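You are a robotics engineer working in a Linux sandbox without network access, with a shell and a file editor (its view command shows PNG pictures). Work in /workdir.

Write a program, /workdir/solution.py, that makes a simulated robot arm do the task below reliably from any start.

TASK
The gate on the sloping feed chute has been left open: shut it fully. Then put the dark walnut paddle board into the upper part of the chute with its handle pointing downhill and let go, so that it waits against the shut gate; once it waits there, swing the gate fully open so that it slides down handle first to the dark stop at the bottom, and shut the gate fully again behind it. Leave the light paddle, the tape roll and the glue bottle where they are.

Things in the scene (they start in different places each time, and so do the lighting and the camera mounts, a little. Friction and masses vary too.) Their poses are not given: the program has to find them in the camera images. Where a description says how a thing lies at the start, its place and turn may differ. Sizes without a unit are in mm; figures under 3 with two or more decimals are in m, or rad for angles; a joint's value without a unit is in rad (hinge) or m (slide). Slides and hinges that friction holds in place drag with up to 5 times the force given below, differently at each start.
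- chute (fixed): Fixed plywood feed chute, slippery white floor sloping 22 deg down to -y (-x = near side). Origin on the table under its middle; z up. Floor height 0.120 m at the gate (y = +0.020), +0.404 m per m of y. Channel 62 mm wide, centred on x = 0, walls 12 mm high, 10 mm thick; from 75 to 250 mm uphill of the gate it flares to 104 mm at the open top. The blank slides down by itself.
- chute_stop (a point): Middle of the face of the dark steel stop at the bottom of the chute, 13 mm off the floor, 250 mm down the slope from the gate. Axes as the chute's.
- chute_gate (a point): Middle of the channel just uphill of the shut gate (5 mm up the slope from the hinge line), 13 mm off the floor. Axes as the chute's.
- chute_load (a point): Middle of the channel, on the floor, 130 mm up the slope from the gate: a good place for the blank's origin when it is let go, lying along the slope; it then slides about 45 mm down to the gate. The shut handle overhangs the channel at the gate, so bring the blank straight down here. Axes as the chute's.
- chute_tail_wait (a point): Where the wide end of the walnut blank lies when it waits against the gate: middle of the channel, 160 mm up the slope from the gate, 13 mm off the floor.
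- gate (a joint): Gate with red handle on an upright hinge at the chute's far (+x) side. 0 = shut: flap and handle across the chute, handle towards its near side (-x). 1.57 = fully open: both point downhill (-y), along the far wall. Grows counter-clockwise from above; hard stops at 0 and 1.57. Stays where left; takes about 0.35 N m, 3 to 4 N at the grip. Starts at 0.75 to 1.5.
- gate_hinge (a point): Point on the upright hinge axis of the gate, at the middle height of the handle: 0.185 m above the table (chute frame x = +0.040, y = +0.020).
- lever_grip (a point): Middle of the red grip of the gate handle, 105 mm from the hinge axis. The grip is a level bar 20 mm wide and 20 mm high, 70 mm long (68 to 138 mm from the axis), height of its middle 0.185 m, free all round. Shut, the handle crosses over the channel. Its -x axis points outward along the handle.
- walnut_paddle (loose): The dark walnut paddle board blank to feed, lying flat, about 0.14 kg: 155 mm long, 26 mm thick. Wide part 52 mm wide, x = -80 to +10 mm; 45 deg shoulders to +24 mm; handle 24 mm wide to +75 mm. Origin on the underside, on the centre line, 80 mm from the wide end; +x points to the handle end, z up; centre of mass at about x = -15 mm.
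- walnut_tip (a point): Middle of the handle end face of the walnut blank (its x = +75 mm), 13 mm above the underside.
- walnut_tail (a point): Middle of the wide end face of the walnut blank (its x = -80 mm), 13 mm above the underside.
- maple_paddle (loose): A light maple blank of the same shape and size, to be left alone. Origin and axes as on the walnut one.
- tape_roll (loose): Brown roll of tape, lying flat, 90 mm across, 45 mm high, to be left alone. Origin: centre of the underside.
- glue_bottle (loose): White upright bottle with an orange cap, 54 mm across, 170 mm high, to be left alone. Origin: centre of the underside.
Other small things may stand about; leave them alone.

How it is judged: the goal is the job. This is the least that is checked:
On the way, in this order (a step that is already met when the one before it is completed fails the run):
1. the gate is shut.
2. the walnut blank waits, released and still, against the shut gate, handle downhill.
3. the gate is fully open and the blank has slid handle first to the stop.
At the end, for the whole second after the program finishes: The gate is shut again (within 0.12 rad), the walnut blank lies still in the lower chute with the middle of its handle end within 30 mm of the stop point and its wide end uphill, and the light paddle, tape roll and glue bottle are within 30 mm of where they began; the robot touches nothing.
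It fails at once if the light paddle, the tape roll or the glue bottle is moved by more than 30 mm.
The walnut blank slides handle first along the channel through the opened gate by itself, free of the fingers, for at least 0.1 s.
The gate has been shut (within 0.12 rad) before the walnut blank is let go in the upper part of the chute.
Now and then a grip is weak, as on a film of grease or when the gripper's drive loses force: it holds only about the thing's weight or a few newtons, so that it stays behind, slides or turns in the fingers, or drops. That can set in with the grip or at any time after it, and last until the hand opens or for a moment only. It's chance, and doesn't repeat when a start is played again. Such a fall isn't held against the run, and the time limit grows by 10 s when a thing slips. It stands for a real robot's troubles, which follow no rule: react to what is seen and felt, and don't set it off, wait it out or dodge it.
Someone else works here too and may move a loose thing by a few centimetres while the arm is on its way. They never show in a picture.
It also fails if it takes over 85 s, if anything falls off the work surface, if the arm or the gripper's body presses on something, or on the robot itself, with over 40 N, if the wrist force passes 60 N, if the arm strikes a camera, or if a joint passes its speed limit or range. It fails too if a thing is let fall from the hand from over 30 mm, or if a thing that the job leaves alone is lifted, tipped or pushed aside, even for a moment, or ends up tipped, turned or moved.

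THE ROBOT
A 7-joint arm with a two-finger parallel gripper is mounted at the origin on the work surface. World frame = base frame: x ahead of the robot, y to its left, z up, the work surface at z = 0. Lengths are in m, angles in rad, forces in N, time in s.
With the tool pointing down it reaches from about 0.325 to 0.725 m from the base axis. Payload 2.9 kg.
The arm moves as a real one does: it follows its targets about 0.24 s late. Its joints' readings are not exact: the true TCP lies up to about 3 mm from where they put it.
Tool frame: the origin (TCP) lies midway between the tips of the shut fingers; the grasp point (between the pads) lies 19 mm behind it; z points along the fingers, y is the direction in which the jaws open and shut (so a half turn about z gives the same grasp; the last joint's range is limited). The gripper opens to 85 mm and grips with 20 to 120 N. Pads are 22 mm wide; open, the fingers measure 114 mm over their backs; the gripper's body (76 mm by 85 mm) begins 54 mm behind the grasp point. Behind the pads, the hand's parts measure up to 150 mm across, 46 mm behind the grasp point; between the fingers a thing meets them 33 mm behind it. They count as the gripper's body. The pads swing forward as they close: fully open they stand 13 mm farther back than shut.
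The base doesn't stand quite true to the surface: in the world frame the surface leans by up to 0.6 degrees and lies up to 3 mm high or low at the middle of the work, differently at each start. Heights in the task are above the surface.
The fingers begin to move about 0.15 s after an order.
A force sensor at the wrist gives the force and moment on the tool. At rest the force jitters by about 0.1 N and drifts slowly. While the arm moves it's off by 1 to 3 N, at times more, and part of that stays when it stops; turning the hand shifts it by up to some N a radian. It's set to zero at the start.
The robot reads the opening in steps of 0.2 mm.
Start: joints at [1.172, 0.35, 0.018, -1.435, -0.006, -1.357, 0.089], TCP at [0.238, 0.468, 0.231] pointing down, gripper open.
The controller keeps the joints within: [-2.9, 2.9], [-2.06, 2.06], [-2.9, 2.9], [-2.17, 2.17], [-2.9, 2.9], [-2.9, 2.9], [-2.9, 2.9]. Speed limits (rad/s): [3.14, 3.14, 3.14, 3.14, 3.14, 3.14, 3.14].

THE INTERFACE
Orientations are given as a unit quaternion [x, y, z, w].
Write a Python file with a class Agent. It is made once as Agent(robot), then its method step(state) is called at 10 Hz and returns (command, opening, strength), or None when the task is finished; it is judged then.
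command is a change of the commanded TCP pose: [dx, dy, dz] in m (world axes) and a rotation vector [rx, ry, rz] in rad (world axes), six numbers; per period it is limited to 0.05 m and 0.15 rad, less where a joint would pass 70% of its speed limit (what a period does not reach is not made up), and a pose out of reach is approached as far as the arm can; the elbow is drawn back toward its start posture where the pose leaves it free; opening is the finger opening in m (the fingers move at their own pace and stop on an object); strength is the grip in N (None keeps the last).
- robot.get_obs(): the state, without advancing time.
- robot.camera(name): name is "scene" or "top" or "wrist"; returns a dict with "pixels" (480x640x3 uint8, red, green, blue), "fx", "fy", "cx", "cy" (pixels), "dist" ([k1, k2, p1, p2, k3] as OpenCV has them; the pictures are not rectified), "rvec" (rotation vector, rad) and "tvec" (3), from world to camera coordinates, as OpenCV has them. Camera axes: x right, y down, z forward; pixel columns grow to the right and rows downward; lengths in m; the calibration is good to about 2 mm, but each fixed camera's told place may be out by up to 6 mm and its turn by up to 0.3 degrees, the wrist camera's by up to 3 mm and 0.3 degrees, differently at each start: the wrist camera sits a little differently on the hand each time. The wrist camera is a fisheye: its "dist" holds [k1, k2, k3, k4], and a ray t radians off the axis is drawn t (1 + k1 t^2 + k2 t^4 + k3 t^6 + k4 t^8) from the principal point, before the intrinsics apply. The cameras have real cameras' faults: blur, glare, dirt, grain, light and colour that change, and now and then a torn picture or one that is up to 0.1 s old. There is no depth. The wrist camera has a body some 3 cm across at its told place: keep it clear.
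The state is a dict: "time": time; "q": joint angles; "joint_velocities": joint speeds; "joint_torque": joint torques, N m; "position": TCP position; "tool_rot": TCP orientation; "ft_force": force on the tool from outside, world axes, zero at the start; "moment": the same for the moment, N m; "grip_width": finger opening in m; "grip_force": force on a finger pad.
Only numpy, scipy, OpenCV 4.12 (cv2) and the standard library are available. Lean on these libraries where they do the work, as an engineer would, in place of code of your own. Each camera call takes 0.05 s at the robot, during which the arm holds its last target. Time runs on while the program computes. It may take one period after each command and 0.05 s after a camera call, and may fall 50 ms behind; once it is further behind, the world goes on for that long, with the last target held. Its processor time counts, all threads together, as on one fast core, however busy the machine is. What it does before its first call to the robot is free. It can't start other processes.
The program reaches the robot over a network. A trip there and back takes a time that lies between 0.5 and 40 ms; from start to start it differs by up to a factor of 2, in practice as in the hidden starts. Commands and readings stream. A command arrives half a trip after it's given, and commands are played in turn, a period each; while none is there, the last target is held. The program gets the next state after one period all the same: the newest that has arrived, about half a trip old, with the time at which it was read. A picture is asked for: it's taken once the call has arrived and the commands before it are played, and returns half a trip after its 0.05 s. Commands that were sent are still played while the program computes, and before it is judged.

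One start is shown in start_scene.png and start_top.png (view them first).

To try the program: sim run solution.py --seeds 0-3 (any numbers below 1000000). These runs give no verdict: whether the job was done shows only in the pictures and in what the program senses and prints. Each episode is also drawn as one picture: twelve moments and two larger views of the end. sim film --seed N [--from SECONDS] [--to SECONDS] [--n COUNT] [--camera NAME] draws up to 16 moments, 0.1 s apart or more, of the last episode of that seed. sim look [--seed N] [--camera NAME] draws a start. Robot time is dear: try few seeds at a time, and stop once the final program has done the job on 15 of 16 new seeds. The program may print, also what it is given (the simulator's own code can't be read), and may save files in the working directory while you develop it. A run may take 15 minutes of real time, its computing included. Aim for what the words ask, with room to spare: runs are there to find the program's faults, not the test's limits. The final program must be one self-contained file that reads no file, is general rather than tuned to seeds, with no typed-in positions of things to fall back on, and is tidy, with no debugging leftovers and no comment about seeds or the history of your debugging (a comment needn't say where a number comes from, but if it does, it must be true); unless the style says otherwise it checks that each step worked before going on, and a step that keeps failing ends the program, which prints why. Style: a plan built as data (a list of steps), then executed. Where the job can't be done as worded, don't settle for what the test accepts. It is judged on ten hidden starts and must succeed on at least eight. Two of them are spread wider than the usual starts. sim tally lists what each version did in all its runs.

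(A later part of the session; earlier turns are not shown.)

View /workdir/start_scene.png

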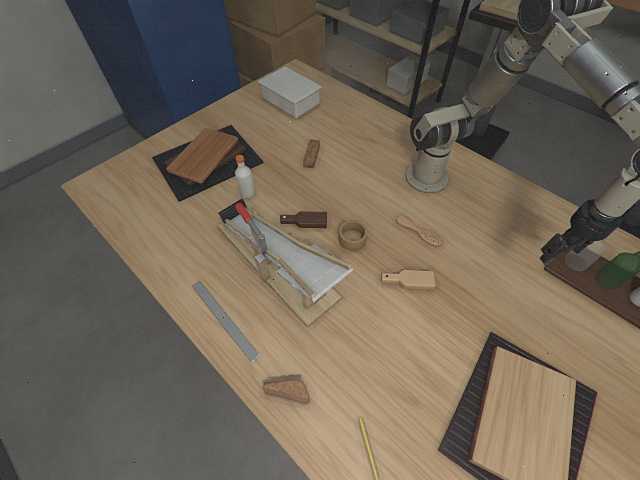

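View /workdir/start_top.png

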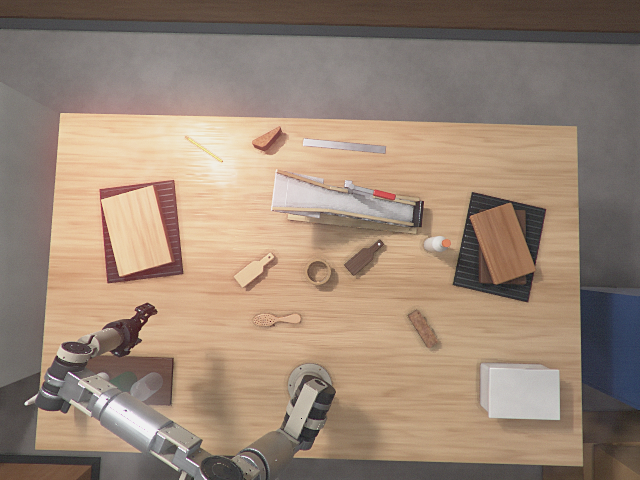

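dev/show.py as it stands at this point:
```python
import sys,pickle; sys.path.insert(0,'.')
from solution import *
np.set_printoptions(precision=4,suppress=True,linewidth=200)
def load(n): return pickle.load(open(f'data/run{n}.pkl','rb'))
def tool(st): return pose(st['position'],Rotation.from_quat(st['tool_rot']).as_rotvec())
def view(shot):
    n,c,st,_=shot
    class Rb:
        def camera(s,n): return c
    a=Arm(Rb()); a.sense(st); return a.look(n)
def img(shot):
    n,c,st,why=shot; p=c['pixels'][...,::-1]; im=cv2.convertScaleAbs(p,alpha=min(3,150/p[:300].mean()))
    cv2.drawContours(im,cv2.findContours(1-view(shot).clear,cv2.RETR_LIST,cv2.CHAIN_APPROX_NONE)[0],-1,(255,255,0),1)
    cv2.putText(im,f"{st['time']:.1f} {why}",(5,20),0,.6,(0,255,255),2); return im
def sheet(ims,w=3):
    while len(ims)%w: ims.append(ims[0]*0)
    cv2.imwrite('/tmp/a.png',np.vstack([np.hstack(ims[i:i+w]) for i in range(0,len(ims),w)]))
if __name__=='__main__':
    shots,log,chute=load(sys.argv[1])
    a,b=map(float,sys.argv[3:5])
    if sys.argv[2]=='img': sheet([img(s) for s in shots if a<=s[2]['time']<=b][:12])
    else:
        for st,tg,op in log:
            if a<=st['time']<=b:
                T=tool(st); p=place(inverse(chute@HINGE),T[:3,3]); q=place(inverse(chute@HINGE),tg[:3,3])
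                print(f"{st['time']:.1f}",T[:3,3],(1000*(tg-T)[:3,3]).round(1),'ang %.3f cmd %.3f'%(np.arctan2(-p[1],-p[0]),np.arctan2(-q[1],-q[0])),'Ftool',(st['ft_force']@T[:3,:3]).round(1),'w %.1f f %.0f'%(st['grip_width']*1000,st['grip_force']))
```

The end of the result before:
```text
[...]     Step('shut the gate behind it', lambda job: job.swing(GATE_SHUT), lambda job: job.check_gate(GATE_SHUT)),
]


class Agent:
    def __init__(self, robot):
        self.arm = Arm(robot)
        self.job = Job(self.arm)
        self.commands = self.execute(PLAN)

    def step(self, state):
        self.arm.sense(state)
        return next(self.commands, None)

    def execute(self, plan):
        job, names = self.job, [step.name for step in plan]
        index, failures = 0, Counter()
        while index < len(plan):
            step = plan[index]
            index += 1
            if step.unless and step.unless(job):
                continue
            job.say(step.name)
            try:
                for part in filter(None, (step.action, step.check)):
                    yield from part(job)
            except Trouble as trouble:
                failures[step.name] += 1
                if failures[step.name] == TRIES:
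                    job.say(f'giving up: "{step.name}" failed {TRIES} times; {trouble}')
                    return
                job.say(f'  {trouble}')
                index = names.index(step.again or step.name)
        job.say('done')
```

```bash
cd /workdir; python3 - <<'E'
import sys; sys.path.insert(0,'dev')
from show import *
for n in range(9,30):
    shots,log,chute=load(n); q=np.array([l[0]['q'] for l in log]); p=np.array([l[0]['position'] for l in log])
    print(n,chute[:2,3].round(3),'r',np.hypot(*p[:,:2].T).max().round(3),np.hypot(*p[:,:2].T).min().round(3),'q4',q[:,3].min().round(2),q[:,3].max().round(2),'max',np.abs(q).max(0).round(2))
E
```

```text
9 [ 0.643 -0.061] r 0.691 0.452 q4 -1.85 -0.73 max [1.17 0.79 0.37 1.85 0.28 1.68 1.83]
10 [0.535 0.074] r 0.595 0.439 q4 -1.71 -1.19 max [1.17 0.66 0.37 1.71 0.34 1.51 1.64]
11 [ 0.64  -0.006] r 0.71 0.46 q4 -1.61 -0.64 max [1.18 0.85 0.32 1.61 0.24 1.71 1.76]
12 [0.642 0.056] r 0.702 0.389 q4 -1.67 -0.49 max [1.17 0.89 0.45 1.67 0.38 1.96 1.65]
13 [ 0.573 -0.055] r 0.653 0.423 q4 -1.64 -0.99 max [1.18 0.67 0.38 1.64 0.39 1.58 1.76]
14 [ 0.665 -0.023] r 0.731 0.466 q4 -1.56 -0.53 max [1.18 0.92 0.36 1.56 0.27 1.77 1.86]
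15 [ 0.627 -0.01 ] r 0.677 0.461 q4 -1.67 -0.88 max [1.17 0.75 0.32 1.67 0.24 1.6  1.44]
16 [0.639 0.041] r 0.65 0.472 q4 -1.44 -0.93 max [1.18 0.66 0.27 1.44 0.11 1.58 1.23]
17 [ 0.641 -0.056] r 0.704 0.423 q4 -1.62 -0.71 max [1.18 0.82 0.32 1.62 0.26 1.69 1.55]
18 [0.633 0.046] r 0.695 0.424 q4 -1.88 -0.77 max [1.17 0.8  0.35 1.88 0.4  1.78 1.79]
19 [0.646 0.039] r 0.71 0.423 q4 -1.86 -0.67 max [1.18 0.84 0.38 1.86 0.24 1.7  1.83]
20 [0.61  0.111] r 0.68 0.48 q4 -1.78 -0.86 max [1.17 0.75 0.26 1.78 0.31 1.63 1.55]
21 [ 0.663 -0.062] r 0.731 0.412 q4 -2.07 -0.54 max [1.18 0.93 0.42 2.07 0.53 1.76 1.71]
22 [0.633 0.096] r 0.706 0.483 q4 -1.72 -0.72 max [1.17 0.82 0.34 1.72 0.24 1.68 1.82]
23 [ 0.591 -0.096] r 0.66 0.423 q4 -1.78 -0.97 max [1.17 0.7  0.4  1.78 0.29 1.57 1.73]
24 [ 0.668 -0.088] r 0.727 0.459 q4 -1.85 -0.56 max [1.17 0.9  0.39 1.85 0.27 1.76 1.89]
25 [0.556 0.151] r 0.652 0.433 q4 -1.95 -1.01 max [1.18 0.68 0.25 1.95 0.39 1.55 1.72]
26 [0.563 0.034] r 0.617 0.447 q4 -1.76 -1.17 max [1.17 0.61 0.34 1.76 0.35 1.52 1.41]
27 [0.605 0.075] r 0.671 0.418 q4 -1.91 -0.92 max [1.18 0.73 0.29 1.91 0.36 1.6  1.58]
28 [0.605 0.075] r 0.67 0.457 q4 -1.91 -0.92 max [1.18 0.73 0.29 1.91 0.36 1.58 1.58]
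29 [ 0.588 -0.156] r 0.669 0.412 q4 -1.59 -0.92 max [1.18 0.72 0.42 1.59 0.32 1.59 1.58]
```

```bash
cd /workdir; cat dev/p2.py
```

```bash
cd /workdir; cat dev/p1.py
```

```text


SEEN, GLIMPSED = 0.55, 0.45     # least support for an outline in open view, and for one between the fingers

# Doubts about the pose of the blank: flat on a known surface, propped on something, and between the fingers.
LYING = np.array([0.02, 0.02, 0.002, 0.003, 0.003, 0.2])
PROPPED = np.array([0.02, 0.02, 0.01, 0.15, 0.1, 0.2])
HELD = np.array([0.01, 0.003, 0.003, 0.005, 0.01, 0.01])
WIDE = (0.02, 0.01, 0.005, 0.003)                           # search distances for a rough guess


def fit_blank(views, guess, doubt=LYING, slides=(0, -0.013, 0.013)):
    """The long sides fit anywhere along the blank, so the fit starts from several places."""
    return best_fit(fit_edges(views, BLANK_EDGES, guess @ shift(x), doubt) for x in slides)


def blank_near(view, frame, radius):
    """The blank lying on the xy plane of a pose, within about `radius` of its origin."""
    guesses = blank_guesses([view], Area(frame, radius + 0.06, radius + 0.06, 0.003), 2)
    return best_fit(fit_blank([view], guess @ turn(z=flip)) for guess in guesses for flip in (0, np.pi))


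def rated(views, frame):
    """A pose, rated by how much it looks like the walnut blank to the (at most two) cameras that see it best."""
    ratings = []
    for view in views:
        if view.usable(view.project(place(frame, BLANK_EDGES.point))).mean() > 0.6:
            fit = fit_edges([view], BLANK_EDGES, frame, LYING / 4, (0.008, 0.003))
            ratings.append(fit.support * walnut_likeness(view, fit.frame))
    best = sorted(ratings)[-2:]
    return Fit(frame, sum(best) / max(len(best), 1.2))


def blank_on_bench(views, chute):
    """The blank lying flat on the table."""
    views = [view.without(chute, CHUTE_SOLIDS) for view in views]
    return best_fit(rated(views, fit_blank(views, guess).frame) for guess in blank_guesses(views, BENCH, 6))


def blank_on_area(views, area):
    """The blank after a fall onto an area, flat or propped up."""
    guesses = [guess @ turn(z=flip) for some in (views, views[:1])
               for guess in blank_guesses(some, area, 2) for flip in (0, np.pi)]
    flat, propped = (fit_blank(views, best_fit(fit_edges(views, BLANK_EDGES, guess, doubt, WIDE)
                                               for guess in guesses).frame, doubt) for doubt in (LYING, PROPPED))
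    return rated(views, (propped if propped.support > flat.support + 0.06 else flat).frame)


def blank_anywhere(views, chute, around):
    """The blank on the table near the place `around`, on the chute, or failing that anywhere on the table."""
    beside_chute = [view.without(chute, CHUTE_SOLIDS) for view in views]
    fit = best_fit([blank_on_area(beside_chute, Area(shift(*around[:2]), 0.24, 0.30, 0.004)),
                    blank_on_area(views, Area(chute @ SLOPE, 0.12, 0.30, 0.004))])
    return fit if fit.support > SEEN else best_fit([fit, blank_on_bench(views, chute)])


def find_bottle(views, grip):
    """Foot of the glue bottle, from its orange cap: the best such patch that is not the gate's grip."""
    height = BOTTLE_HEIGHT - 0.007
    score = sum(np.sqrt(np.minimum(2 * BENCH.spots(view, RED, height, 0.013),
                                   BENCH.spots(view, WOOD, height, 0.013)).clip(0)) for view in views)
    feet = [BENCH.frame_at(*spot)[:3, 3] for spot in peaks(score, 6, 25)]
    return next(foot for foot in feet if np.linalg.norm((foot - grip)[:2]) > 0.08)


def find_tape(views):
    """Foot of the tape roll: the centre of the best ring of edges."""
    y, x = np.mgrid[-18:19, -18:19] * BENCH.cell
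    band = np.abs(np.hypot(x, y) - TAPE_RADIUS + 0.006) < 0.009
    bearing = 2 * np.arctan2(y, x)
    score = 0
    for view in views:
        image = BENCH.image(view, DARK, TAPE_HEIGHT)
        dx, dy = cv2.Sobel(image, -1, 1, 0), cv2.Sobel(image, -1, 0, 1)
        energy = dx ** 2 + dy ** 2 + 0.15 ** 2
        score += (cv2.filter2D((dx ** 2 - dy ** 2) / energy, -1, band * np.cos(bearing))
                  + cv2.filter2D(2 * dx * dy / energy, -1, band * np.sin(bearing)))
    return BENCH.frame_at(*peaks(score, 1, 15)[0])[:3, 3]


# ---------------------------------------------------------------- the hand and what is in its way

DOWN = turn(x=np.pi)
LOAD = SLOPE @ shift(y=0.130) @ turn(z=-np.pi / 2)          # where the blank is let go, in the chute's frame
SHUT_HANDLE = place(HINGE, lattice(np.linspace(-GRIP_SPAN[1], 0.03, 15), (-0.01, 0.01), (0.012,)))


def hand_in_picture(opening):
    """Corners, in the tool frame, of convex solids that cover the hand as the wrist camera sees it."""
    gap = opening / 2
    solids = [lattice((-0.024, 0.024), (-0.045, 0.045), (-0.125, -0.096))]
    for side in (-1, 1):
        solids += [lattice((-0.011, 0.011), (side * (gap - 0.004), side * (gap + 0.012)), (-0.045, -0.003)),
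                   np.vstack([lattice((-0.014, 0.014), (side * (gap - 0.003), side * (gap + 0.034)), (-0.045,)),
                              lattice((-0.021, 0.021), (side * 0.006, side * 0.075), (-0.105,))])]
    return solids


def box_distance(frame, boxes, points):
    """Least distance from points to boxes that are given by opposite corners in a frame and mirrored in its y."""
    local = place(inverse(frame), points)[:, None]
    local[..., 1] = np.abs(local[..., 1])
    low, high = np.swapaxes(boxes, 0, 1)
    beyond = np.maximum(low - local, local - high)
    return np.min(np.linalg.norm(beyond.clip(0), axis=2) + beyond.max(2).clip(max=0), initial=np.inf)


def clearance(tool, opening, points):
    """Least distance from points to the fingers, their links, the body, the wrist and the camera."""
    gap, tip = opening / 2, -0.013 * (opening / 0.085) ** 2
    return box_distance(tool, [((-0.012, gap, -0.045), (0.012, gap + 0.015, tip)),
                               ((-0.020, -0.060, -0.060), (0.020, gap + 0.022, -0.045)),
                               ((-0.020, -0.075, -0.110), (0.020, 0.075, -0.058)),
                               ((-0.038, -0.043, -0.115), (0.038, 0.043, -0.073)),
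                               ((-0.046, -0.046, -0.300), (0.046, 0.046, -0.115)),
                               ((0.035, -0.022, -0.170), (0.092, 0.022, -0.122))], points)


def room_at_load(tool):
    """Clearance from the shut handle when the blank is laid in, for a tool pose in the blank's frame."""
    return clearance(LOAD @ tool, BLANK_WIDTH, SHUT_HANDLE)


def columns(tops):
    """Points on upright lines from the given tops down to the table."""
    points = np.vstack([tops - (0, 0, drop) for drop in np.arange(0, 0.24, 0.025)])
    return points[points[:, 2] > 0]


def cylinder(foot, radius, height):
    angles = np.linspace(0, 2 * np.pi, 24, endpoint=False)
    return columns(foot + np.c_[radius * np.cos(angles), radius * np.sin(angles), np.full(24, height)])


def chute_points():
    """Points on the chute in its own frame: walls, deck, stop, legs, base plate and shut handle."""
    stations = list(product(np.linspace(-0.26, 0.26, 40), (-1, 1)))
    walls = [(side * (half_channel(s) + out), s, WALL_HEIGHT) for s, side in stations for out in (0, 0.010)]
    deck = [(side * half_deck(s), s, z) for s, side in stations for z in (-0.010, 0)]
    top_end = lattice(np.linspace(-0.06, 0.06, 9), (SLOPE_END,), (-0.010, 0))
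    stop = lattice(np.linspace(-0.045, 0.045, 7), (-SLOPE_END - 0.015, -SLOPE_END), (0.035,))
    legs = lattice((-0.034, 0.034), (-0.045, -0.02, 0.145, 0.175), (-0.010,))
    base = lattice((-0.065, 0.065), np.linspace(-0.23, 0.22, 31), (0.012,))
    return np.vstack([place(SLOPE, np.vstack([walls, deck, top_end])),
                      columns(place(SLOPE, np.vstack([stop, legs]))), base, SHUT_HANDLE])


# A way of taking the blank: the tool pose in its frame, the opening, how far to one side the hand comes down
# (to pass under something that overhangs) and how far to that side it stays (closing then draws the blank over).
Grasp = namedtuple('Grasp', 'tool opening aside off_centre')
GRASP_HEIGHT = 0.008            # of the TCP above the blank's underside: the pads end level with the walls' tops
SIDE_ENTRY_HEIGHT = 0.025
AMPLE_ROOM = 0.020
# Cost (as room given up), opening, aside, off centre.
ENTRIES = [(0, 0.082, 0, 0), (0.003, 0.070, 0, 0),
           (0.004, 0.082, -0.035, 0), (0.004, 0.082, 0.035, 0),
           (0.009, 0.085, -0.035, -0.008), (0.009, 0.085, 0.035, 0.008)]


def way_in(blank, grasp):
    """Tool poses from beside or above the blank to around it."""
    stops = [(grasp.aside, SIDE_ENTRY_HEIGHT), (grasp.off_centre, SIDE_ENTRY_HEIGHT)] if grasp.aside else []
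    return [blank @ shift(0, aside, height) @ grasp.tool for aside, height in stops + [(grasp.off_centre, 0)]]


def room_for(blank, grasp, obstacles, needed):
    """Least clearance on the way to a grasp, up to ample; the search ends early once it is below `needed`."""
    room = min(AMPLE_ROOM, room_at_load(grasp.tool))
    if grasp.aside:
        room = min(room, box_distance(blank @ shift(0, grasp.aside, SIDE_ENTRY_HEIGHT),
                                      [((-0.080, -0.026, 0), (BLANK_TIP, 0.026, 0.25))], obstacles))
    descent = [blank @ shift(0, grasp.aside, height) @ grasp.tool for height in np.arange(0.05, 0.25, 0.045)]
    for tool in way_in(blank, grasp)[::-1] + descent:
        if room > needed:
            room = min(room, clearance(tool, grasp.opening, obstacles))
    return room


def choose_grasp(blank, obstacles):
    """The plainest grasp near the blank's balance point that leaves the hand room, and that room."""
    obstacles = obstacles[np.linalg.norm(obstacles[:, :2] - blank[:2, 3], axis=1) < 0.19]
    options = []
    for flip, offset, lean in product((0, np.pi), (0, -0.012, 0.008, -0.025), (0, -0.2, 0.2, -0.35, 0.35)):
        tool = (shift(BLANK_BALANCE + offset, 0, GRASP_HEIGHT + 0.012) @ turn(y=lean) @ shift(z=-0.012)
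                @ turn(z=flip) @ DOWN)
        spin = abs(wrist_turn(blank @ tool))
        options += [(0.3 * abs(offset) + 0.02 * abs(lean) + 0.001 * spin + cost, Grasp(tool, *entry))
                    for cost, *entry in ENTRIES if spin < 2.6]
    best, choice = -np.inf, None
    for cost, grasp in sorted(options, key=lambda option: option[0]):
        room = room_for(blank, grasp, obstacles, best + cost) if AMPLE_ROOM - cost > best else -np.inf
        if room - cost > best:
            best, choice = room - cost, (grasp, room)
    return choice


def wrapped(angle):
    return (angle + np.pi) % (2 * np.pi) - np.pi


def wrist_turn(tool):
    """Roughly the last joint's angle for a tool pose that points down."""
    return wrapped(np.arctan2(tool[1, 3], tool[0, 3]) - heading(tool))


# ---------------------------------------------------------------- motion

class Trouble(Exception):
    """A step did not work; the message says why."""


PERIOD = 0.1
SAFE_HEIGHT = 0.275


class Arm:
    """Motion primitives. Each is a generator that yields one command per period."""

    def __init__(self, robot):
        self.robot = robot
        self.state = self.tool = self.force = self.width = None
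        self.target = None                      # where the arm will come to rest, as its own readings go
        self.idle = 0                           # periods since the target last changed
        self.opening, self.strength = 0.085, 60.0

    def sense(self, state):
        self.state = state
        self.tool = pose(state['position'], Rotation.from_quat(state['tool_rot']).as_rotvec())
        self.force = np.array(state['ft_force'])
        self.width = state['grip_width']
        if self.target is None:
            self.target = self.tool

    def look(self, name):
        view = View(self.robot.camera(name), fisheye=name == 'wrist')
        return view.without(self.tool, hand_in_picture(self.width)) if name == 'wrist' else view

    def aim(self, target):
        delta, self.target = difference(self.target, target), target
        self.idle = self.idle + 1 if np.abs(delta).max() < 1e-6 else 0
        yield delta, self.opening, self.strength

    def wait(self, seconds):
        for _ in range(round(seconds / PERIOD)):
            yield from self.aim(self.target)

    def catch_up(self, seconds=0.5):
        """Wait until the target has stood for so long."""
        yield from self.wait(seconds - self.idle * PERIOD)

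    def settle(self):
        """Come to rest and take out what is left of the arm's error."""
        goal = self.target
        yield from self.catch_up(0.6)
        error = difference(self.tool, goal)
        if np.linalg.norm(error[:3]) > 0.002 or np.linalg.norm(error[3:]) > 0.015:
            self.target = self.tool
            yield from self.glide(goal, 0.2)
            yield from self.catch_up()

    def spin_to(self, goal):
        """Turn about the upright that keeps the last joint within its range."""
        sweep = np.arctan2(goal[1, 3], goal[0, 3]) - np.arctan2(self.target[1, 3], self.target[0, 3])
        return sweep - wrist_turn(goal) + wrist_turn(self.target)

    def line(self, goal, seconds):
        spin = np.r_[0, 0, 0, 0, 0, self.spin_to(goal)]
        rest = difference(moved(self.target, spin), goal)
        return [moved(moved(self.target, share * spin), share * rest) for share in eased(seconds)]

    def glide(self, goal, seconds):
        for target in self.line(goal, seconds):
            yield from self.aim(target)

    def move(self, goal, speed=0.28, limit=20.0, watch=None):
        """Straight move that backs off if the force changes by more than `limit`; `watch` is called all along."""
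        delta = difference(self.target, goal)
        distance, angle = np.linalg.norm(delta[:3]), max(np.linalg.norm(delta[3:]), abs(self.spin_to(goal)))
        if distance < 0.002 and angle < 0.02:
            return
        rest, passed = self.force, deque([self.target], 7)
        for target in self.line(goal, max(distance / speed, angle / 0.85, 2 * np.sqrt(distance), 0.2)):
            yield from self.aim(target)
            passed.append(target)
            if np.linalg.norm(self.force - rest) > limit:
                yield from self.glide(passed[0], 0.2)
                raise Trouble('the hand met something unexpected')
            if watch:
                watch()

    def touch_down(self, depth, speed):
        """Sink by at most `depth`, until something bears on the hand."""
        yield from self.catch_up(0.3)
        recent = deque([self.force[2]], 8)
        for _ in range(round(depth / speed / PERIOD)):
            yield from self.aim(shift(z=-speed * PERIOD) @ self.target)
            if self.force[2] - recent[0] > 2.5:
                yield from self.aim(shift(z=0.3 * speed) @ self.target)
                return
            recent.append(self.force[2])

    def travel(self, goal, watch=None, descent=0.2):
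        """Up, across above everything, and down."""
        def high(frame):
            return frame if frame[2, 3] > SAFE_HEIGHT - 0.03 else shift(z=SAFE_HEIGHT - frame[2, 3]) @ frame

        yield from self.move(high(self.target), limit=40, watch=watch)
        yield from self.move(high(goal), watch=watch)
< truncated lines 309-402 >
...ove=-FORK_DEPTH):
        """Tool pose at the grip, with the camera on the hinge side."""
        return gate_frame(self.chute, angle) @ shift(-FORK_RADIUS, -aside, above) @ DOWN

    def swing(self, goal):
        """Straddle the grip, push it round to one of its stops and lift off."""
        arm = self.arm
        yield from arm.travel(self.fork(self.gate, above=FORK_HOVER))
        arm.opening, arm.strength = FORK_OPENING, 100.0
        yield from self.see_gate()
        yield from arm.move(self.fork(self.gate, above=0.012))
        yield from arm.move(self.fork(self.gate), speed=0.04, limit=8)
        yield from arm.catch_up(0.2)
        yield from self.push_to_stop(goal)
        yield from arm.glide(self.fork(self.gate), 0.2)
        yield from arm.wait(0.3)
        yield from arm.move(self.fork(self.gate, above=FORK_HOVER), limit=40)

    def push_to_stop(self, goal):
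        """Sweep briskly to just short of the stop, then creep on until the push exceeds the hinge's drag.

        The arm lags and gives under the load, so its target leads it along the tangent of the handle's circle.
        """
        arm, way = self.arm, 1 if goal == GATE_OPEN else -1
        rest, play = arm.force, FORK_PLAY / FORK_RADIUS
        angle, lead = self.gate, self.gate - way * play
        stride, crept, drags = 0.0, 0, []
        while crept < 70:
            x, y, _ = place(inverse(self.chute @ HINGE), arm.tool[:3, 3])
            here = np.arctan2(-y, -x) - way * play
            self.gate = np.clip(way * max(way * here, way * self.gate), GATE_SHUT, GATE_OPEN)
            left = abs(goal - self.gate)
            push = -way * (arm.force - rest) @ arm.tool[:3, 1]
            if left > 0.12 and push > 1.5:
                drags.append(push)
            drag = np.median(drags[-10:]) if len(drags) > 2 else None
            if push > (drag or MOST_DRAG) + (5 if left < 0.12 else 15) or np.linalg.norm(arm.force - rest) > 42:
                return
            to_sweep = way * (goal - lead) - 0.02 + ARM_GIVE * (drag or 0)
            if to_sweep > 0.005 and not crept:
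                stride = min(stride + 0.025, 0.12, to_sweep)
            else:
                crept += 1
                stride = 0.0 if crept < 4 else np.clip(0.12 * left, 0.009, 0.03)
            lead += way * stride
            ahead = self.gate + way * min(way * (lead - self.gate), 0.03 + 3.3 * stride, left)
            angle += way * np.clip(way * (ahead - angle), 0, 0.13)
            yield from arm.aim(self.fork(angle, way * FORK_PLAY + FORK_RADIUS * (lead - angle)))

    def gate_at(self, goal):
        return abs(self.gate - goal) < GATE_TOLERANCE

    def check_gate(self, goal):
        yield from self.see_gate()
        if not self.gate_at(goal):
            raise Trouble(f'the gate stands at {self.gate:.2f} rad, not at {goal:.2f}')
        self.say(f'  the gate stands at {self.gate:.2f} rad')

    # The blank

    def find_blank(self):
        """The first time, from the opening pictures; after a mishap, from a fresh look with all cameras."""
        arm = self.arm
        if self.obstacles is None:
            self.camera_errors = [shift(*(fit_chute([view], self.chute).frame - self.chute)[:3, 3])
                                  for view in self.first_views]
            fixed = self.lined_up(self.first_views)
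            views = fixed + [self.overview]
            bottle = find_bottle(views, self.first_grip)
            self.obstacles = np.vstack([place(self.chute, chute_points()),
                                        cylinder(bottle, BOTTLE_RADIUS + 0.003, BOTTLE_HEIGHT),
                                        cylinder(find_tape(fixed), TAPE_RADIUS, TAPE_HEIGHT)])
            fit = blank_on_bench(views, self.chute)
        else:
            yield from self.empty_hand()
            around = (arm.tool if self.blank is None else self.blank)[:3, 3]
            yield from arm.travel(shift(0.41, np.clip(around[1], -0.25, 0.25), 0.35) @ DOWN)
            yield from arm.catch_up(0.7)
            views = [self.blank_view()] + self.lined_up([self.blank_view('top'), self.blank_view('scene')])
            fit = blank_anywhere(views, self.chute, around)
        self.say(f'  DBG found {fit.support:.2f} {fit.frame[:3,3]} {fit.frame[:3,2]}')
        if fit.support < GLIMPSED:
            raise Trouble('the walnut blank is not seen')
        self.blank = fit.frame
        self.waiting = self.lies_in_channel(fit.frame, AT_GATE)

    def lined_up(self, fixed_views):
        for view, error in zip(fixed_views, self.camera_errors):
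            view.correct(error)
        return fixed_views

    def blank_view(self, name='wrist'):
        """A picture with the gate's handle left out, since that may lie over the blank."""
        return self.arm.look(name).without(gate_frame(self.chute, self.gate), [HANDLE_SOLID])

    def empty_hand(self):
        """Open the fingers; anything that hangs in them is first set down where it was picked up."""
        arm = self.arm
        if arm.opening == 0:
            yield from arm.grip(0.0, GRIP_STRENGTH)
            away = (arm.tool - self.picked_at)[:3, 3]
            if arm.width > 0.01 and (away[2] > 0.01 or np.linalg.norm(away) > 0.05):
                yield from self.back_out()
                above = shift(z=NEAR_LOOK) @ self.picked_at
                if np.linalg.norm((arm.target - above)[:3, 3]) > 0.03:
                    yield from arm.travel(shift(z=0.03) @ above)
                yield from arm.touch_down((arm.target - self.picked_at)[2, 3], 0.025)
                self.blank = arm.tool @ self.in_hand
            yield from arm.grip(BLANK_WIDTH + 0.018, 20.0)
        yield from self.back_out()

    def back_out(self, watch=None):
        while self.way_out:
            yield from self.arm.move(self.way_out[-1], 0.15, 30.0, watch)
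            self.way_out.pop()

    def see_blank(self, search):
        """The blank's pose by the wrist camera and how far that is from the pose held so far; None if not seen."""
        view = self.blank_view()
        fit = fit_blank([view], self.blank, slides=(0, -0.015, 0.015, -0.03, 0.03))
        if search and fit.support < 0.75:
            fit = best_fit([fit, blank_near(view, self.blank, 0.09)])
        change = difference(self.blank, fit.frame)
        self.say(f'  DBG see {fit.support:.2f} {change}')
        if fit.support < (SEEN if search else GLIMPSED):
            return None, np.inf
        return fit.frame, np.linalg.norm(change[:2]) + 0.05 * abs(change[5])

    def hover(self):
        """Come to just above the blank in two stages, looking at each, since it may be moved meanwhile."""
        arm, height, error = self.arm, FAR_LOOK, np.inf
        for _ in range(6):
            if error > 0.008:
                grasp, room = choose_grasp(self.blank, self.obstacles)
                self.say(f'  DBG grasp {grasp[1:]} {grasp.tool[:3,3]} {grasp.tool[:3,0]} room {room:.3f}')
                if room < -0.003:
                    raise Trouble('there is no room for the hand around the blank')
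            arm.opening, speed = grasp.opening, 0.2 if room > 0.012 else 0.05
            goal = self.blank @ shift(0, grasp.aside, height) @ grasp.tool
            tight = error > 0.008 and (grasp.aside or room < AMPLE_ROOM)
            if arm.target[2, 3] > SAFE_HEIGHT - 0.03 or abs(arm.spin_to(goal)) > 1.0 or tight:
                yield from arm.travel(goal, descent=speed)
            else:
                yield from arm.move(goal, speed, 10.0)
            yield from arm.settle() if height == NEAR_LOOK else arm.catch_up()
            seen, error = self.see_blank(search=True)
            if seen is None and height == FAR_LOOK:
                raise Trouble('the blank is not where it was seen')
            self.blank = self.blank if seen is None else seen
            if height == NEAR_LOOK and error < 0.005:
                return grasp
            height = FAR_LOOK if seen is None else NEAR_LOOK
        raise Trouble('the blank does not lie still')

    def pick(self):
        arm = self.arm
        grasp = yield from self.hover()
        for goal in way_in(self.blank, grasp):
            self.way_out.append(arm.target)
            yield from arm.move(goal, 0.04, 8.0)
        yield from arm.catch_up()
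        if self.see_blank(search=False)[1] > 0.008:
            raise Trouble('the blank has moved')
        self.in_hand, self.picked_at = inverse(grasp.tool), self.blank @ shift(y=grasp.aside) @ grasp.tool
        yield from arm.grip(0.0, GRIP_STRENGTH)
        self.feel_blank()
        if arm.state['grip_force'] < 0.3 * GRIP_STRENGTH:
            raise Trouble('the grip is weak')
        yield from self.back_out(self.feel_blank)

    def feel_blank(self):
        if abs(self.arm.width - BLANK_WIDTH) > 0.006:
            raise Trouble(f'the blank is not between the pads (opening {1000 * self.arm.width:.0f} mm)')
        self.blank = self.arm.tool @ self.in_hand

    def check_held(self):
        """See how the blank lies in the hand, and allow for it if it has slid or turned a little."""
        arm = self.arm
        for _ in range(2):
            yield from arm.catch_up(0.4)
            view = self.blank_view()
            self.feel_blank()
            fit = fit_blank([view], self.blank, HELD)
            if fit.support < 0.6:
                pivot = arm.tool @ shift(z=-0.012)
                turned = best_fit(fit_blank([view], pivot @ turn(y=pitch) @ inverse(pivot) @ self.blank, HELD)
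                                  for pitch in (-0.2, 0.2, -0.32, 0.32, -0.5, 0.5))
                fit = turned if turned.support > fit.support + 0.2 else fit
            in_hand = inverse(arm.tool) @ fit.frame
            change = difference(self.in_hand, in_hand)
            self.say(f'  DBG held {fit.support:.2f} {change}')
            if fit.support > GLIMPSED and abs(change[4]) < 0.4 and room_at_load(inverse(in_hand)) > 0.005:
                if np.hypot(change[0], change[2]) > 0.006 or abs(change[4]) > 0.1:
                    self.in_hand = shift(y=-change[1]) @ in_hand        # the pads keep it centred
                return
            yield from arm.wait(0.2)
        raise Trouble('the blank has slipped in the hand')

    def over_load(self, height):
        return shift(z=height) @ self.chute @ LOAD @ inverse(self.in_hand)

    def carry(self):
        yield from self.arm.travel(self.over_load(0.03), self.feel_blank)
        yield from self.arm.settle()

    def lay(self):
        """Straight down until the blank rests on the floor, then let it slide out from between the fingers."""
        arm = self.arm
        yield from arm.move(self.over_load(0.012), speed=0.04, limit=8, watch=self.feel_blank)
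        yield from arm.touch_down(0.024, 0.016)
        self.say(f'  DBG touch {(arm.tool-self.over_load(0))[:3,3]}')
        yield from arm.grip(BLANK_WIDTH + 0.010, 20.0)
        yield from arm.move(arm.target @ shift(z=-0.04), limit=40)

    def lies_in_channel(self, blank, station):
        """Whether a blank lies on the floor, handle downhill, with its tip `station` up the slope from the gate."""
        on_slope = inverse(self.chute @ SLOPE) @ blank
        tip = place(on_slope, (BLANK_TIP, 0, 0))
        return abs(tip[0]) < 0.025 and abs(tip[1] - station) < 0.02 and on_slope[1, 0] < -0.97 and on_slope[2, 2] > 0.99

    def check_blank(self, station, where):
        expected = self.chute @ SLOPE @ shift(y=station + BLANK_TIP) @ turn(z=-np.pi / 2)
        for aside in (0.0, 0.04, -0.04):
            yield from self.arm.move(self.fork(self.gate, -aside, FORK_HOVER))
            yield from self.arm.catch_up()
            view = self.blank_view()
            fit = best_fit(fit_edges([view], BLANK_EDGES, expected @ shift(y=offset) @ turn(z=skew), LYING)
                           for offset, skew in ((0, 0), (0, 0.12), (0, -0.12), (0.01, 0), (-0.01, 0)))
            likeness = walnut_likeness(view, fit.frame)
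            self.say(f'  DBG {where} {fit.support:.2f} {likeness:.2f} {place(inverse(self.chute @ SLOPE) @ fit.frame, (BLANK_TIP, 0, 0))}')
            if fit.support > SEEN and likeness > 0.2 and self.lies_in_channel(fit.frame, station):
                self.blank = fit.frame
                return
        raise Trouble(f'the blank is not seen {where}')

    def return_to_gate(self):
        yield from self.arm.travel(self.fork(self.gate, above=FORK_HOVER))
        self.arm.opening = FORK_OPENING
        yield from self.see_gate()


# A step is an action and the check of it. If either fails, the plan goes on from the step named `again`
# (by default the same one). A step is left out if its `unless` holds.
Step = namedtuple('Step', 'name action check again unless', defaults=(None, None, None))
TRIES = 4

PLAN = [
    Step('find the chute', Job.survey, Job.check_chute),
    Step('shut the gate', lambda job: job.swing(GATE_SHUT), Job.check_first_shutting),
    Step('find the blank', Job.find_blank),
    Step('pick it up', Job.pick, Job.check_held, 'find the blank', lambda job: job.waiting),
    Step('carry it over the chute', Job.carry, Job.check_held, 'find the blank', lambda job: job.waiting),
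    Step('lay it in', Job.lay, None, 'find the blank', lambda job: job.waiting),
    Step('return to the gate', Job.return_to_gate),
    Step('shut the gate if it was knocked', lambda job: job.swing(GATE_SHUT), lambda job: job.check_gate(GATE_SHUT),
         unless=lambda job: job.gate_at(GATE_SHUT)),
    Step('see the blank wait', None, lambda job: job.check_blank(AT_GATE, 'at the gate'), 'find the blank'),
    Step('open the gate', lambda job: job.swing(GATE_OPEN), lambda job: job.check_gate(GATE_OPEN)),
    Step('see the blank arrive', None, lambda job: job.check_blank(AT_STOP, 'at the stop')),
    Step('shut the gate behind it', lambda job: job.swing(GATE_SHUT), lambda job: job.check_gate(GATE_SHUT)),
]


class Agent:
    def __init__(self, robot):
        self.arm = Arm(robot)
        self.job = Job(self.arm)
        self.commands = self.execute(PLAN)

    def step(self, state):
        self.arm.sense(state)
        return next(self.commands, None)

    def execute(self, plan):
        job, names = self.job, [step.name for step in plan]
        index, failures = 0, Counter()
        while index < len(plan):
            step = plan[index]
            index += 1
            if step.unless and step.unless(job):
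                continue
            job.say(step.name)
            try:
                for part in filter(None, (step.action, step.check)):
                    yield from part(job)
            except Trouble as trouble:
                failures[step.name] += 1
                if failures[step.name] == TRIES:
                    job.say(f'giving up: "{step.name}" failed {TRIES} times; {trouble}')
                    return
                job.say(f'  {trouble}')
                index = names.index(step.again or step.name)
        job.say('done')
```

```text
"""Feed the walnut blank through the gated chute.

The job is the list PLAN at the end of this file. Things are found by a coarse template search followed by
a fit of their known outlines to the edges in the pictures. Poses are 4x4 matrices; units are m, rad, N, s.
"""
from collections import Counter, deque, namedtuple
from copy import copy
from itertools import product

import cv2
import numpy as np
from scipy.ndimage import map_coordinates, maximum_filter
from scipy.optimize import least_squares
from scipy.spatial.transform import Rotation

cv2.setNumThreads(1)


# ---------------------------------------------------------------- poses

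def pose(xyz=(0, 0, 0), turn=(0, 0, 0)):
    """Pose from a position and a rotation vector."""
    matrix = np.eye(4)
    matrix[:3, :3] = cv2.Rodrigues(np.array(turn, float))[0]
    matrix[:3, 3] = xyz
    return matrix


def shift(x=0.0, y=0.0, z=0.0):
    return pose((x, y, z))


def turn(x=0.0, y=0.0, z=0.0):
    return pose(turn=(x, y, z))


inverse = np.linalg.inv


def place(frame, points):
    return np.asarray(points, float) @ frame[:3, :3].T + frame[:3, 3]


def heading(frame):
    return np.arctan2(frame[1, 0], frame[0, 0])


def difference(start, end):
    """Translation and rotation vector, in world axes, that lead from one pose to another."""
    return np.r_[end[:3, 3] - start[:3, 3], Rotation.from_matrix(end[:3, :3] @ start[:3, :3].T).as_rotvec()]


def moved(frame, delta):
    result = pose(turn=delta[3:]) @ frame
    result[:3, 3] = frame[:3, 3] + delta[:3]
    return result


def lattice(xs, ys, zs):
    return np.array(list(product(xs, ys, zs)), float)


# ---------------------------------------------------------------- shapes

SLOPE = shift(0, 0.020, 0.120) @ turn(x=np.radians(22))     # chute floor at the gate; y runs up the slope
HINGE = shift(0.040, 0.020, 0.185)
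SLOPE_END = 0.250
WALL_HEIGHT = 0.012
GATE_SHUT, GATE_OPEN = 0.0, 1.57
GRIP_SPAN = (0.068, 0.138)

BLANK_OUTLINE = np.array([(-80, -26), (10, -26), (24, -12), (75, -12),
                          (75, 12), (24, 12), (10, 26), (-80, 26)]) / 1000
BLANK_THICKNESS, BLANK_WIDTH = 0.026, 0.052
BLANK_TIP, BLANK_BALANCE = 0.075, -0.015

TAPE_RADIUS, TAPE_HEIGHT = 0.045, 0.045
BOTTLE_RADIUS, BOTTLE_HEIGHT = 0.027, 0.170

DARK, WHITE, WOOD, RED, WALNUT = range(5)                   # picture layers

# Samples along the edges of a solid: place, direction, the normals of the two faces that meet there,
# and the picture layer that is higher on the solid than beside it.
Edges = namedtuple('Edges', 'point along normal_a normal_b layer')


def side_edges(path, low, high, layer, spacing=0.005):
    """Upper and lower edges of the upright faces along a path that has the solid on its left."""
    rows = []
    for a, b in zip(np.array(path[:-1]), np.array(path[1:])):
        length = np.linalg.norm(b - a)
        along = np.r_[(b - a) / length, 0]
        outward = np.cross(along, (0, 0, 1))
        count = max(2, round(length / spacing))
        for share, (z, up) in product((np.arange(count) + 0.5) / count, ((low, -1), (high, 1))):
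            rows.append((np.r_[a + share * (b - a), z], along, outward, (0, 0, up), layer))
    return Edges(*map(np.array, zip(*rows)))


def joined(*parts):
    return Edges(*map(np.concatenate, zip(*parts)))


def carried(frame, edges):
    return Edges(place(frame, edges.point), *(column @ frame[:3, :3].T for column in edges[1:4]), edges.layer)


def closed(outline):
    return np.vstack([outline, outline[:1]])


def rectangle(x_low, x_high, half_y):
    return np.array([(x_low, -half_y), (x_high, -half_y), (x_high, half_y), (x_low, half_y)])


def half_channel(s):
    """Half the width of the channel, s up the slope from the gate."""
    return np.interp(s, (0.075, SLOPE_END), (0.031, 0.052))


def half_deck(s):
    """Half the width of the plate that carries the channel."""
    return 0.063 if s > 0.08 else half_channel(s) + 0.010


def wall_path(side, *stations):
    return [(side * half_channel(s), s) for s in stations]


CHUTE_EDGES = carried(SLOPE, joined(
    side_edges(wall_path(-1, -0.24, 0.075, 0.24), 0, WALL_HEIGHT, WOOD, 0.008),
    side_edges(wall_path(1, 0.24, 0.075, 0.02), 0, WALL_HEIGHT, WOOD, 0.008),
    side_edges(wall_path(1, -0.11, -0.24), 0, WALL_HEIGHT, WOOD, 0.008),
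    side_edges([(0.045, SLOPE_END), (-0.045, SLOPE_END)], -0.006, 0, WHITE, 0.004),
    side_edges([(0.024, -SLOPE_END), (-0.024, -SLOPE_END)], 0, 0.03, DARK, 0.003)))
GRIP_OUTLINE = closed(rectangle(-0.137, -0.070, 0.009))     # a little inside the grip, whose corners are round
GRIP_EDGES = side_edges(GRIP_OUTLINE, -0.007, 0.007, RED, 0.004)
GRIP_ENDS = joined(*(side_edges(GRIP_OUTLINE[k:k + 2], -0.007, 0.007, RED, 0.002) for k in (1, 3)))
BLANK_EDGES = side_edges(closed(BLANK_OUTLINE), 0.002, BLANK_THICKNESS - 0.002, WALNUT, 0.004)     # rounded too
HANDLE_SOLID = lattice((-0.142, 0.014), (-0.013, 0.013), (-0.011, 0.011))
CHUTE_SOLIDS = [place(SLOPE, lattice((-half, half), (s, s + 0.05), (-0.008, WALL_HEIGHT)))
                for s in np.arange(-SLOPE_END, SLOPE_END - 0.01, 0.05) for half in [half_deck(s + 0.025)]]


def gate_frame(chute, angle):
    return chute @ HINGE @ turn(z=angle)


# ---------------------------------------------------------------- pictures

class View:
    """One picture with its camera model and its colour layers (logarithmic, so exposure hardly matters)."""

    def __init__(self, shot, fisheye):
        self.lens = cv2.fisheye if fisheye else cv2
        self.matrix = np.array([[shot['fx'], 0, shot['cx']], [0, shot['fy'], shot['cy']], [0, 0, 1]])
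        self.dist = np.array(shot['dist'], float)
        self.from_world = pose(shot['tvec'], shot['rvec'])
        self.centre = inverse(self.from_world)[:3, 3]
        pixels = cv2.GaussianBlur(cv2.medianBlur(shot['pixels'], 3).astype(np.float32), (0, 0), 0.7)
        red, green, blue = cv2.split(np.log(pixels + 8))
        purple = np.clip(3 * (red - green) + 2 * (blue - green), -1, 1.2)      # tells walnut from shadow
        self.layers = {DARK: -green, WHITE: 2 * (blue - red) + green, WOOD: 2 * (red - blue), RED: red - green,
                       WALNUT: purple - green}
        self.clear = np.ones(red.shape, np.uint8)

    def correct(self, error):
        """Allow for a camera that sees everything displaced by the pose `error`."""
        self.from_world = self.from_world @ error
        self.centre = place(inverse(error), self.centre)

    def project(self, points):
        local = place(self.from_world, np.reshape(points, (-1, 3)))
        local[:, 2] = np.maximum(local[:, 2], 1e-3)
        pixels = self.lens.projectPoints(local[None], np.zeros(3), np.zeros(3), self.matrix, self.dist)[0]
        return pixels.reshape(np.shape(points)[:-1] + (2,))

    def without(self, frame, solids):
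        """This view less what lies behind some convex solids, given by their corners in a frame."""
        view = copy(self)
        view.clear = self.clear.copy()
        for corners in solids:
            cv2.fillConvexPoly(view.clear, cv2.convexHull(np.int32(self.project(place(frame, corners)).round())), 0)
        return view

    def read(self, layer, pixels):
        return map_coordinates(self.layers[layer], (pixels[..., 1], pixels[..., 0]), order=1, mode='nearest')

    def usable(self, pixels):
        return map_coordinates(self.clear, (pixels[..., 1], pixels[..., 0]), order=0) > 0

    def flatten(self, layer, corner, size, cell):
        """A layer redrawn on the xy plane of the pose `corner`, with hidden parts filled in neutrally."""
        to_camera = (self.from_world @ corner)[:3, (0, 1, 3)] * (cell, cell, 1)
        maps = self.lens.initUndistortRectifyMap(self.matrix, self.dist, inverse(to_camera), np.eye(3),
                                                 size, cv2.CV_32FC1)
        image = cv2.remap(self.layers[layer], *maps, cv2.INTER_LINEAR)
        seen = cv2.remap(self.clear, *maps, cv2.INTER_NEAREST) > 0
        return np.where(seen, image - np.median(image[seen]), 0) if seen.any() else np.zeros_like(image)


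Fit = namedtuple('Fit', 'frame support')        # support: share of the outline that lies on picture edges
Match = namedtuple('Match', 'view point side normal target strength')
MIN_EDGE = 0.025                                # change of a layer per pixel


def match_edges(view, edges, frame, reach):
    """For each sample on the silhouette, find the best step in the picture within `reach` across it."""
    sight = place(inverse(frame), view.centre) - edges.point
    on_outline = (np.sum(sight * edges.normal_a, 1) > 0) != (np.sum(sight * edges.normal_b, 1) > 0)
    point, along, normal_a, normal_b, layer = (column[on_outline] for column in edges)
    here, ahead, inside = view.project(place(frame, [point, point + 1e-3 * along,
                                                     point - 1e-3 * (normal_a + normal_b)]))
    normal = (ahead - here)[:, ::-1] * (1, -1)
    normal *= np.sign(np.sum(normal * (inside - here), 1))[:, None]
    normal /= np.linalg.norm(normal, axis=1)[:, None] + 1e-9
    span = max(2.0, reach * view.matrix[0, 0] / np.linalg.norm(view.centre - frame[:3, 3]))
    offsets = np.arange(-round(2 * span) - 2, round(2 * span) + 3) / 2
    lines = here[:, None] + offsets[:, None] * normal[:, None]
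    offsets = offsets[2:-2]
    rise, needed = np.zeros((len(here), len(offsets))), np.zeros(len(here))
    for kind in set(layer):
        rows = layer == kind
        profile = view.read(kind, lines[rows])
        rise[rows] = (profile[:, 4:] - profile[:, :-4]) / 2
        needed[rows] = max(MIN_EDGE, 0.22 * np.percentile(rise[rows].max(1), 75))
    best = np.argmax(rise * (1 - 0.3 * (offsets / span) ** 2), 1)
    peak = np.maximum(rise - 0.7 * rise[np.arange(len(best)), best][:, None], 0) + 1e-9
    peak *= np.abs(offsets - offsets[best][:, None]) <= 1.5
    target = here + (peak @ offsets / peak.sum(1))[:, None] * normal
    keep = view.usable(here) & view.usable(target)
    return Match(view, point[keep], normal_a[keep], normal[keep], target[keep], (rise.max(1) / needed)[keep])


def misfit(match, frame):
    if not len(match.point):
        return np.zeros(0)
    return np.sum((match.view.project(place(frame, match.point)) - match.target) * match.normal, 1)


def share_by_side(good, normals):
    """Share of good samples, in which short sides count nearly as much as long ones; 0 if little is in view."""
    if len(good) < 20:
        return 0.0
    _, side, counts = np.unique(normals.round(2) + 0.0, axis=0, return_inverse=True, return_counts=True)
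    return float(np.average(good, weights=1 / (counts[side] + 3)))


def fit_edges(views, edges, guess, doubt, reaches=(0.010, 0.005, 0.003)):
    """Refine a pose on the picture edges. `doubt` is how far the guess may be out along and about its axes.

    A seventh unknown, in pixels, takes up the even shrinking or swelling that blur gives to an outline.
    """
    def frame_of(x):
        return guess @ pose(*np.split(x[:6] * doubt, 2))

    def residuals(x):
        frame = frame_of(x)
        errors = np.concatenate([misfit(match, frame)[match.strength > 1] for match in matches]) + 0.3 * x[6]
        return np.r_[np.sign(errors) * np.sqrt(np.log1p((errors / slack) ** 2)), x]

    x = np.zeros(7)
    for reach in reaches:
        matches = [match_edges(view, edges, frame_of(x), reach) for view in views]
        slack = max(1.0, 250 * reach)
        x = least_squares(residuals, x, max_nfev=12, ftol=1e-3).x
    frame = frame_of(x)
    hits = np.concatenate([(np.abs(misfit(match, frame) + 0.3 * x[6]) < 1.5) * np.clip(match.strength - 0.5, 0, 1)
                           for match in matches])
    return Fit(frame, share_by_side(hits, np.concatenate([match.side for match in matches])))


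def best_fit(fits):
    return max(fits, key=lambda fit: fit.support)


def peaks(score, count, apart):
    """Columns and rows of the highest local maxima."""
    rows, columns = np.nonzero(score == maximum_filter(score, apart))
    best = np.argsort(-score[rows, columns])[:count]
    return list(zip(columns[best], rows[best]))


class Area:
    """A gridded rectangle in the xy plane of a pose."""

    def __init__(self, frame, half_x, half_y, cell):
        self.corner, self.cell = frame @ shift(-half_x, -half_y), cell
        self.size = round(2 * half_x / cell) + 1, round(2 * half_y / cell) + 1

    def image(self, view, layer, height):
        return view.flatten(layer, self.corner @ shift(z=height), self.size, self.cell)

    def frame_at(self, column, row):
        return self.corner @ shift(column * self.cell, row * self.cell)

    def spots(self, view, layer, height, radius):
        """Response to round patches of a layer."""
        image = self.image(view, layer, height)
        return cv2.GaussianBlur(image, (0, 0), 0.6 * radius / self.cell) - \
            cv2.GaussianBlur(image, (0, 0), 1.8 * radius / self.cell)


BENCH = Area(shift(x=0.48), 0.36, 0.56, 0.003)              # all that the arm can reach in front of it


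def find_chute(views):
    """Chute pose from the fixed cameras: try all chute and gate angles around each red patch."""
    stations = np.linspace(-0.23, 0.23, 24)
    floor = place(SLOPE, [(k * half_channel(s), s, 0) for s in stations for k in (-0.5, 0.5)])
    walls = place(SLOPE, [(k * (half_channel(s) + 0.005), s, WALL_HEIGHT) for s in stations for k in (-1, 1)])
    stop = place(SLOPE, lattice((-0.025, 0, 0.025), (-SLOPE_END - 0.005,), (0.02,)))
    grip = lattice(-np.linspace(GRIP_SPAN[0] + 0.008, GRIP_SPAN[1] - 0.008, 5), (0,), (0,))
    redness = np.min([BENCH.spots(view, RED, HINGE[2, 3], 0.015) for view in views], 0)
    shapes = []
    for yaw, angle in product(np.arange(-1.2, 1.21, 0.04), np.arange(0, 1.65, 0.1)):
        points = place(turn(z=yaw), np.vstack([floor, walls, stop, place(gate_frame(np.eye(4), angle), grip)]))
        middle = points[-len(grip):].mean(0) * (1, 1, 0)
        shapes.append((shift(*-middle) @ turn(z=yaw), points - middle))
    cuts = np.cumsum([len(floor), len(walls), len(stop)])
    found = []
    for spot in peaks(redness, 3, 15):
        origin = BENCH.frame_at(*spot)
        score = 0
        for view in views:
            on_floor, on_walls, on_stop, on_grip = np.split(
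                view.project(place(origin, [points for _, points in shapes])), cuts, axis=1)
            score += (2 * (view.read(WOOD, on_walls).mean(1) - view.read(WOOD, on_floor).mean(1))
                      + 0.5 * (view.read(DARK, on_stop).mean(1) - view.read(DARK, on_floor).mean(1))
                      + view.read(RED, on_grip).mean(1))
        found.append((score.max(), origin @ shapes[score.argmax()][0]))
    return fit_chute(views, max(found, key=lambda item: item[0])[1])


def fit_chute(views, chute, gate=None):
    """Refine the pose of the chute, which stands upright within the table's small lean.

    Its base plate has edges that run beside the walls, so the fit starts from several places.
    """
    edges = CHUTE_EDGES if gate is None else joined(CHUTE_EDGES, carried(HINGE @ turn(z=gate), GRIP_ENDS))
    upright = pose((*chute[:2, 3], 0), (0, 0, heading(chute)))
    doubt = np.array([0.02, 0.02, 0.002, 0.004, 0.002, 0.1])
    return best_fit(fit_edges(views, edges, upright @ shift(x) @ turn(z=yaw), doubt, (0.012, 0.006, 0.003))
                    for x, yaw in product((0, -0.012, 0.012), (0, -0.05, 0.05)))


def find_gate(views, chute):
    """Gate angle, and the support for it."""
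    angles = np.arange(-0.1, 1.7, 0.03)
    bar = lattice(-np.linspace(GRIP_SPAN[0] + 0.005, GRIP_SPAN[1] - 0.005, 7), (-0.006, 0, 0.006), (0,))
    points = np.array([place(gate_frame(chute, angle), bar) for angle in angles])
    angle = angles[np.argmax(sum(view.read(RED, view.project(points)).mean(1) for view in views))]
    fit = fit_edges(views, GRIP_EDGES, gate_frame(chute, angle),
                    np.array([0.002, 0.002, 0.001, 0, 0, 0.1]), (0.008, 0.004))
    return heading(inverse(chute) @ fit.frame), fit.support


def outline_kernel(outline, angle, cell):
    """Filter that gives the mean of a layer inside an outline less its mean just outside."""
    radius = round((np.abs(outline).max() + 0.02) / cell)
    corners = place(turn(z=angle), np.c_[outline, np.zeros(len(outline))])[:, :2] / cell + radius
    inside = cv2.fillPoly(np.zeros((2 * radius + 1,) * 2, np.uint8), [np.int32(corners * 16)], 1, shift=4)
    rim = (cv2.distanceTransform(1 - inside, cv2.DIST_L2, 3) < 0.014 / cell) & (inside == 0)
    return np.float32(inside / inside.sum() - rim / rim.sum()), np.float32(inside | rim)


def blank_guesses(views, area, count):
    """Poses on an area where the pictures are walnut-coloured in the shape of the blank."""
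    image = np.mean([area.image(view, WALNUT, 0.7 * BLANK_THICKNESS) for view in views], 0, np.float32)
    angles = np.arange(0, 2 * np.pi, np.pi / 18)
    scores = []
    for angle in angles:
        kernel, window = outline_kernel(BLANK_OUTLINE, angle, area.cell)
        window /= window.sum()
        spread = cv2.filter2D(image ** 2, -1, window) - cv2.filter2D(image, -1, window) ** 2
        scores.append(cv2.filter2D(image, -1, kernel) / np.sqrt(np.maximum(spread, 0) + 0.05 ** 2))
    scores = np.array(scores)
    return [area.frame_at(column, row) @ turn(z=angles[scores[:, row, column].argmax()])
            for column, row in peaks(scores.max(0), count, round(0.04 / area.cell))]


def walnut_likeness(view, frame):
    """How well, from 0 to 1, the picture shows an even dark top face with lighter ground beyond every side."""
    top = BLANK_EDGES.normal_b[:, 2] > 0
    point, outward = BLANK_EDGES.point[top], BLANK_EDGES.normal_a[top]
    sees_side = np.sum((place(inverse(frame), view.centre) - point) * outward, 1) > 0
    inside = view.project(place(frame, point - 0.006 * outward))
    outside = view.project(place(frame, point + 0.010 * outward - np.outer(sees_side, (0, 0, BLANK_THICKNESS))))
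    seen = view.usable(inside) & view.usable(outside)
    if seen.sum() < 20:
        return 0.0
    face, rim = view.read(WALNUT, inside[seen]), view.read(WALNUT, outside[seen])
    contrast = max(np.median(face) - np.median(rim), 0.25)
    even = np.abs(face - np.median(face)) < 0.45 * contrast
    lighter = np.median(face) - rim > 0.25 * contrast
    return even.mean() * share_by_side(lighter, outward[seen]) ** 2
```

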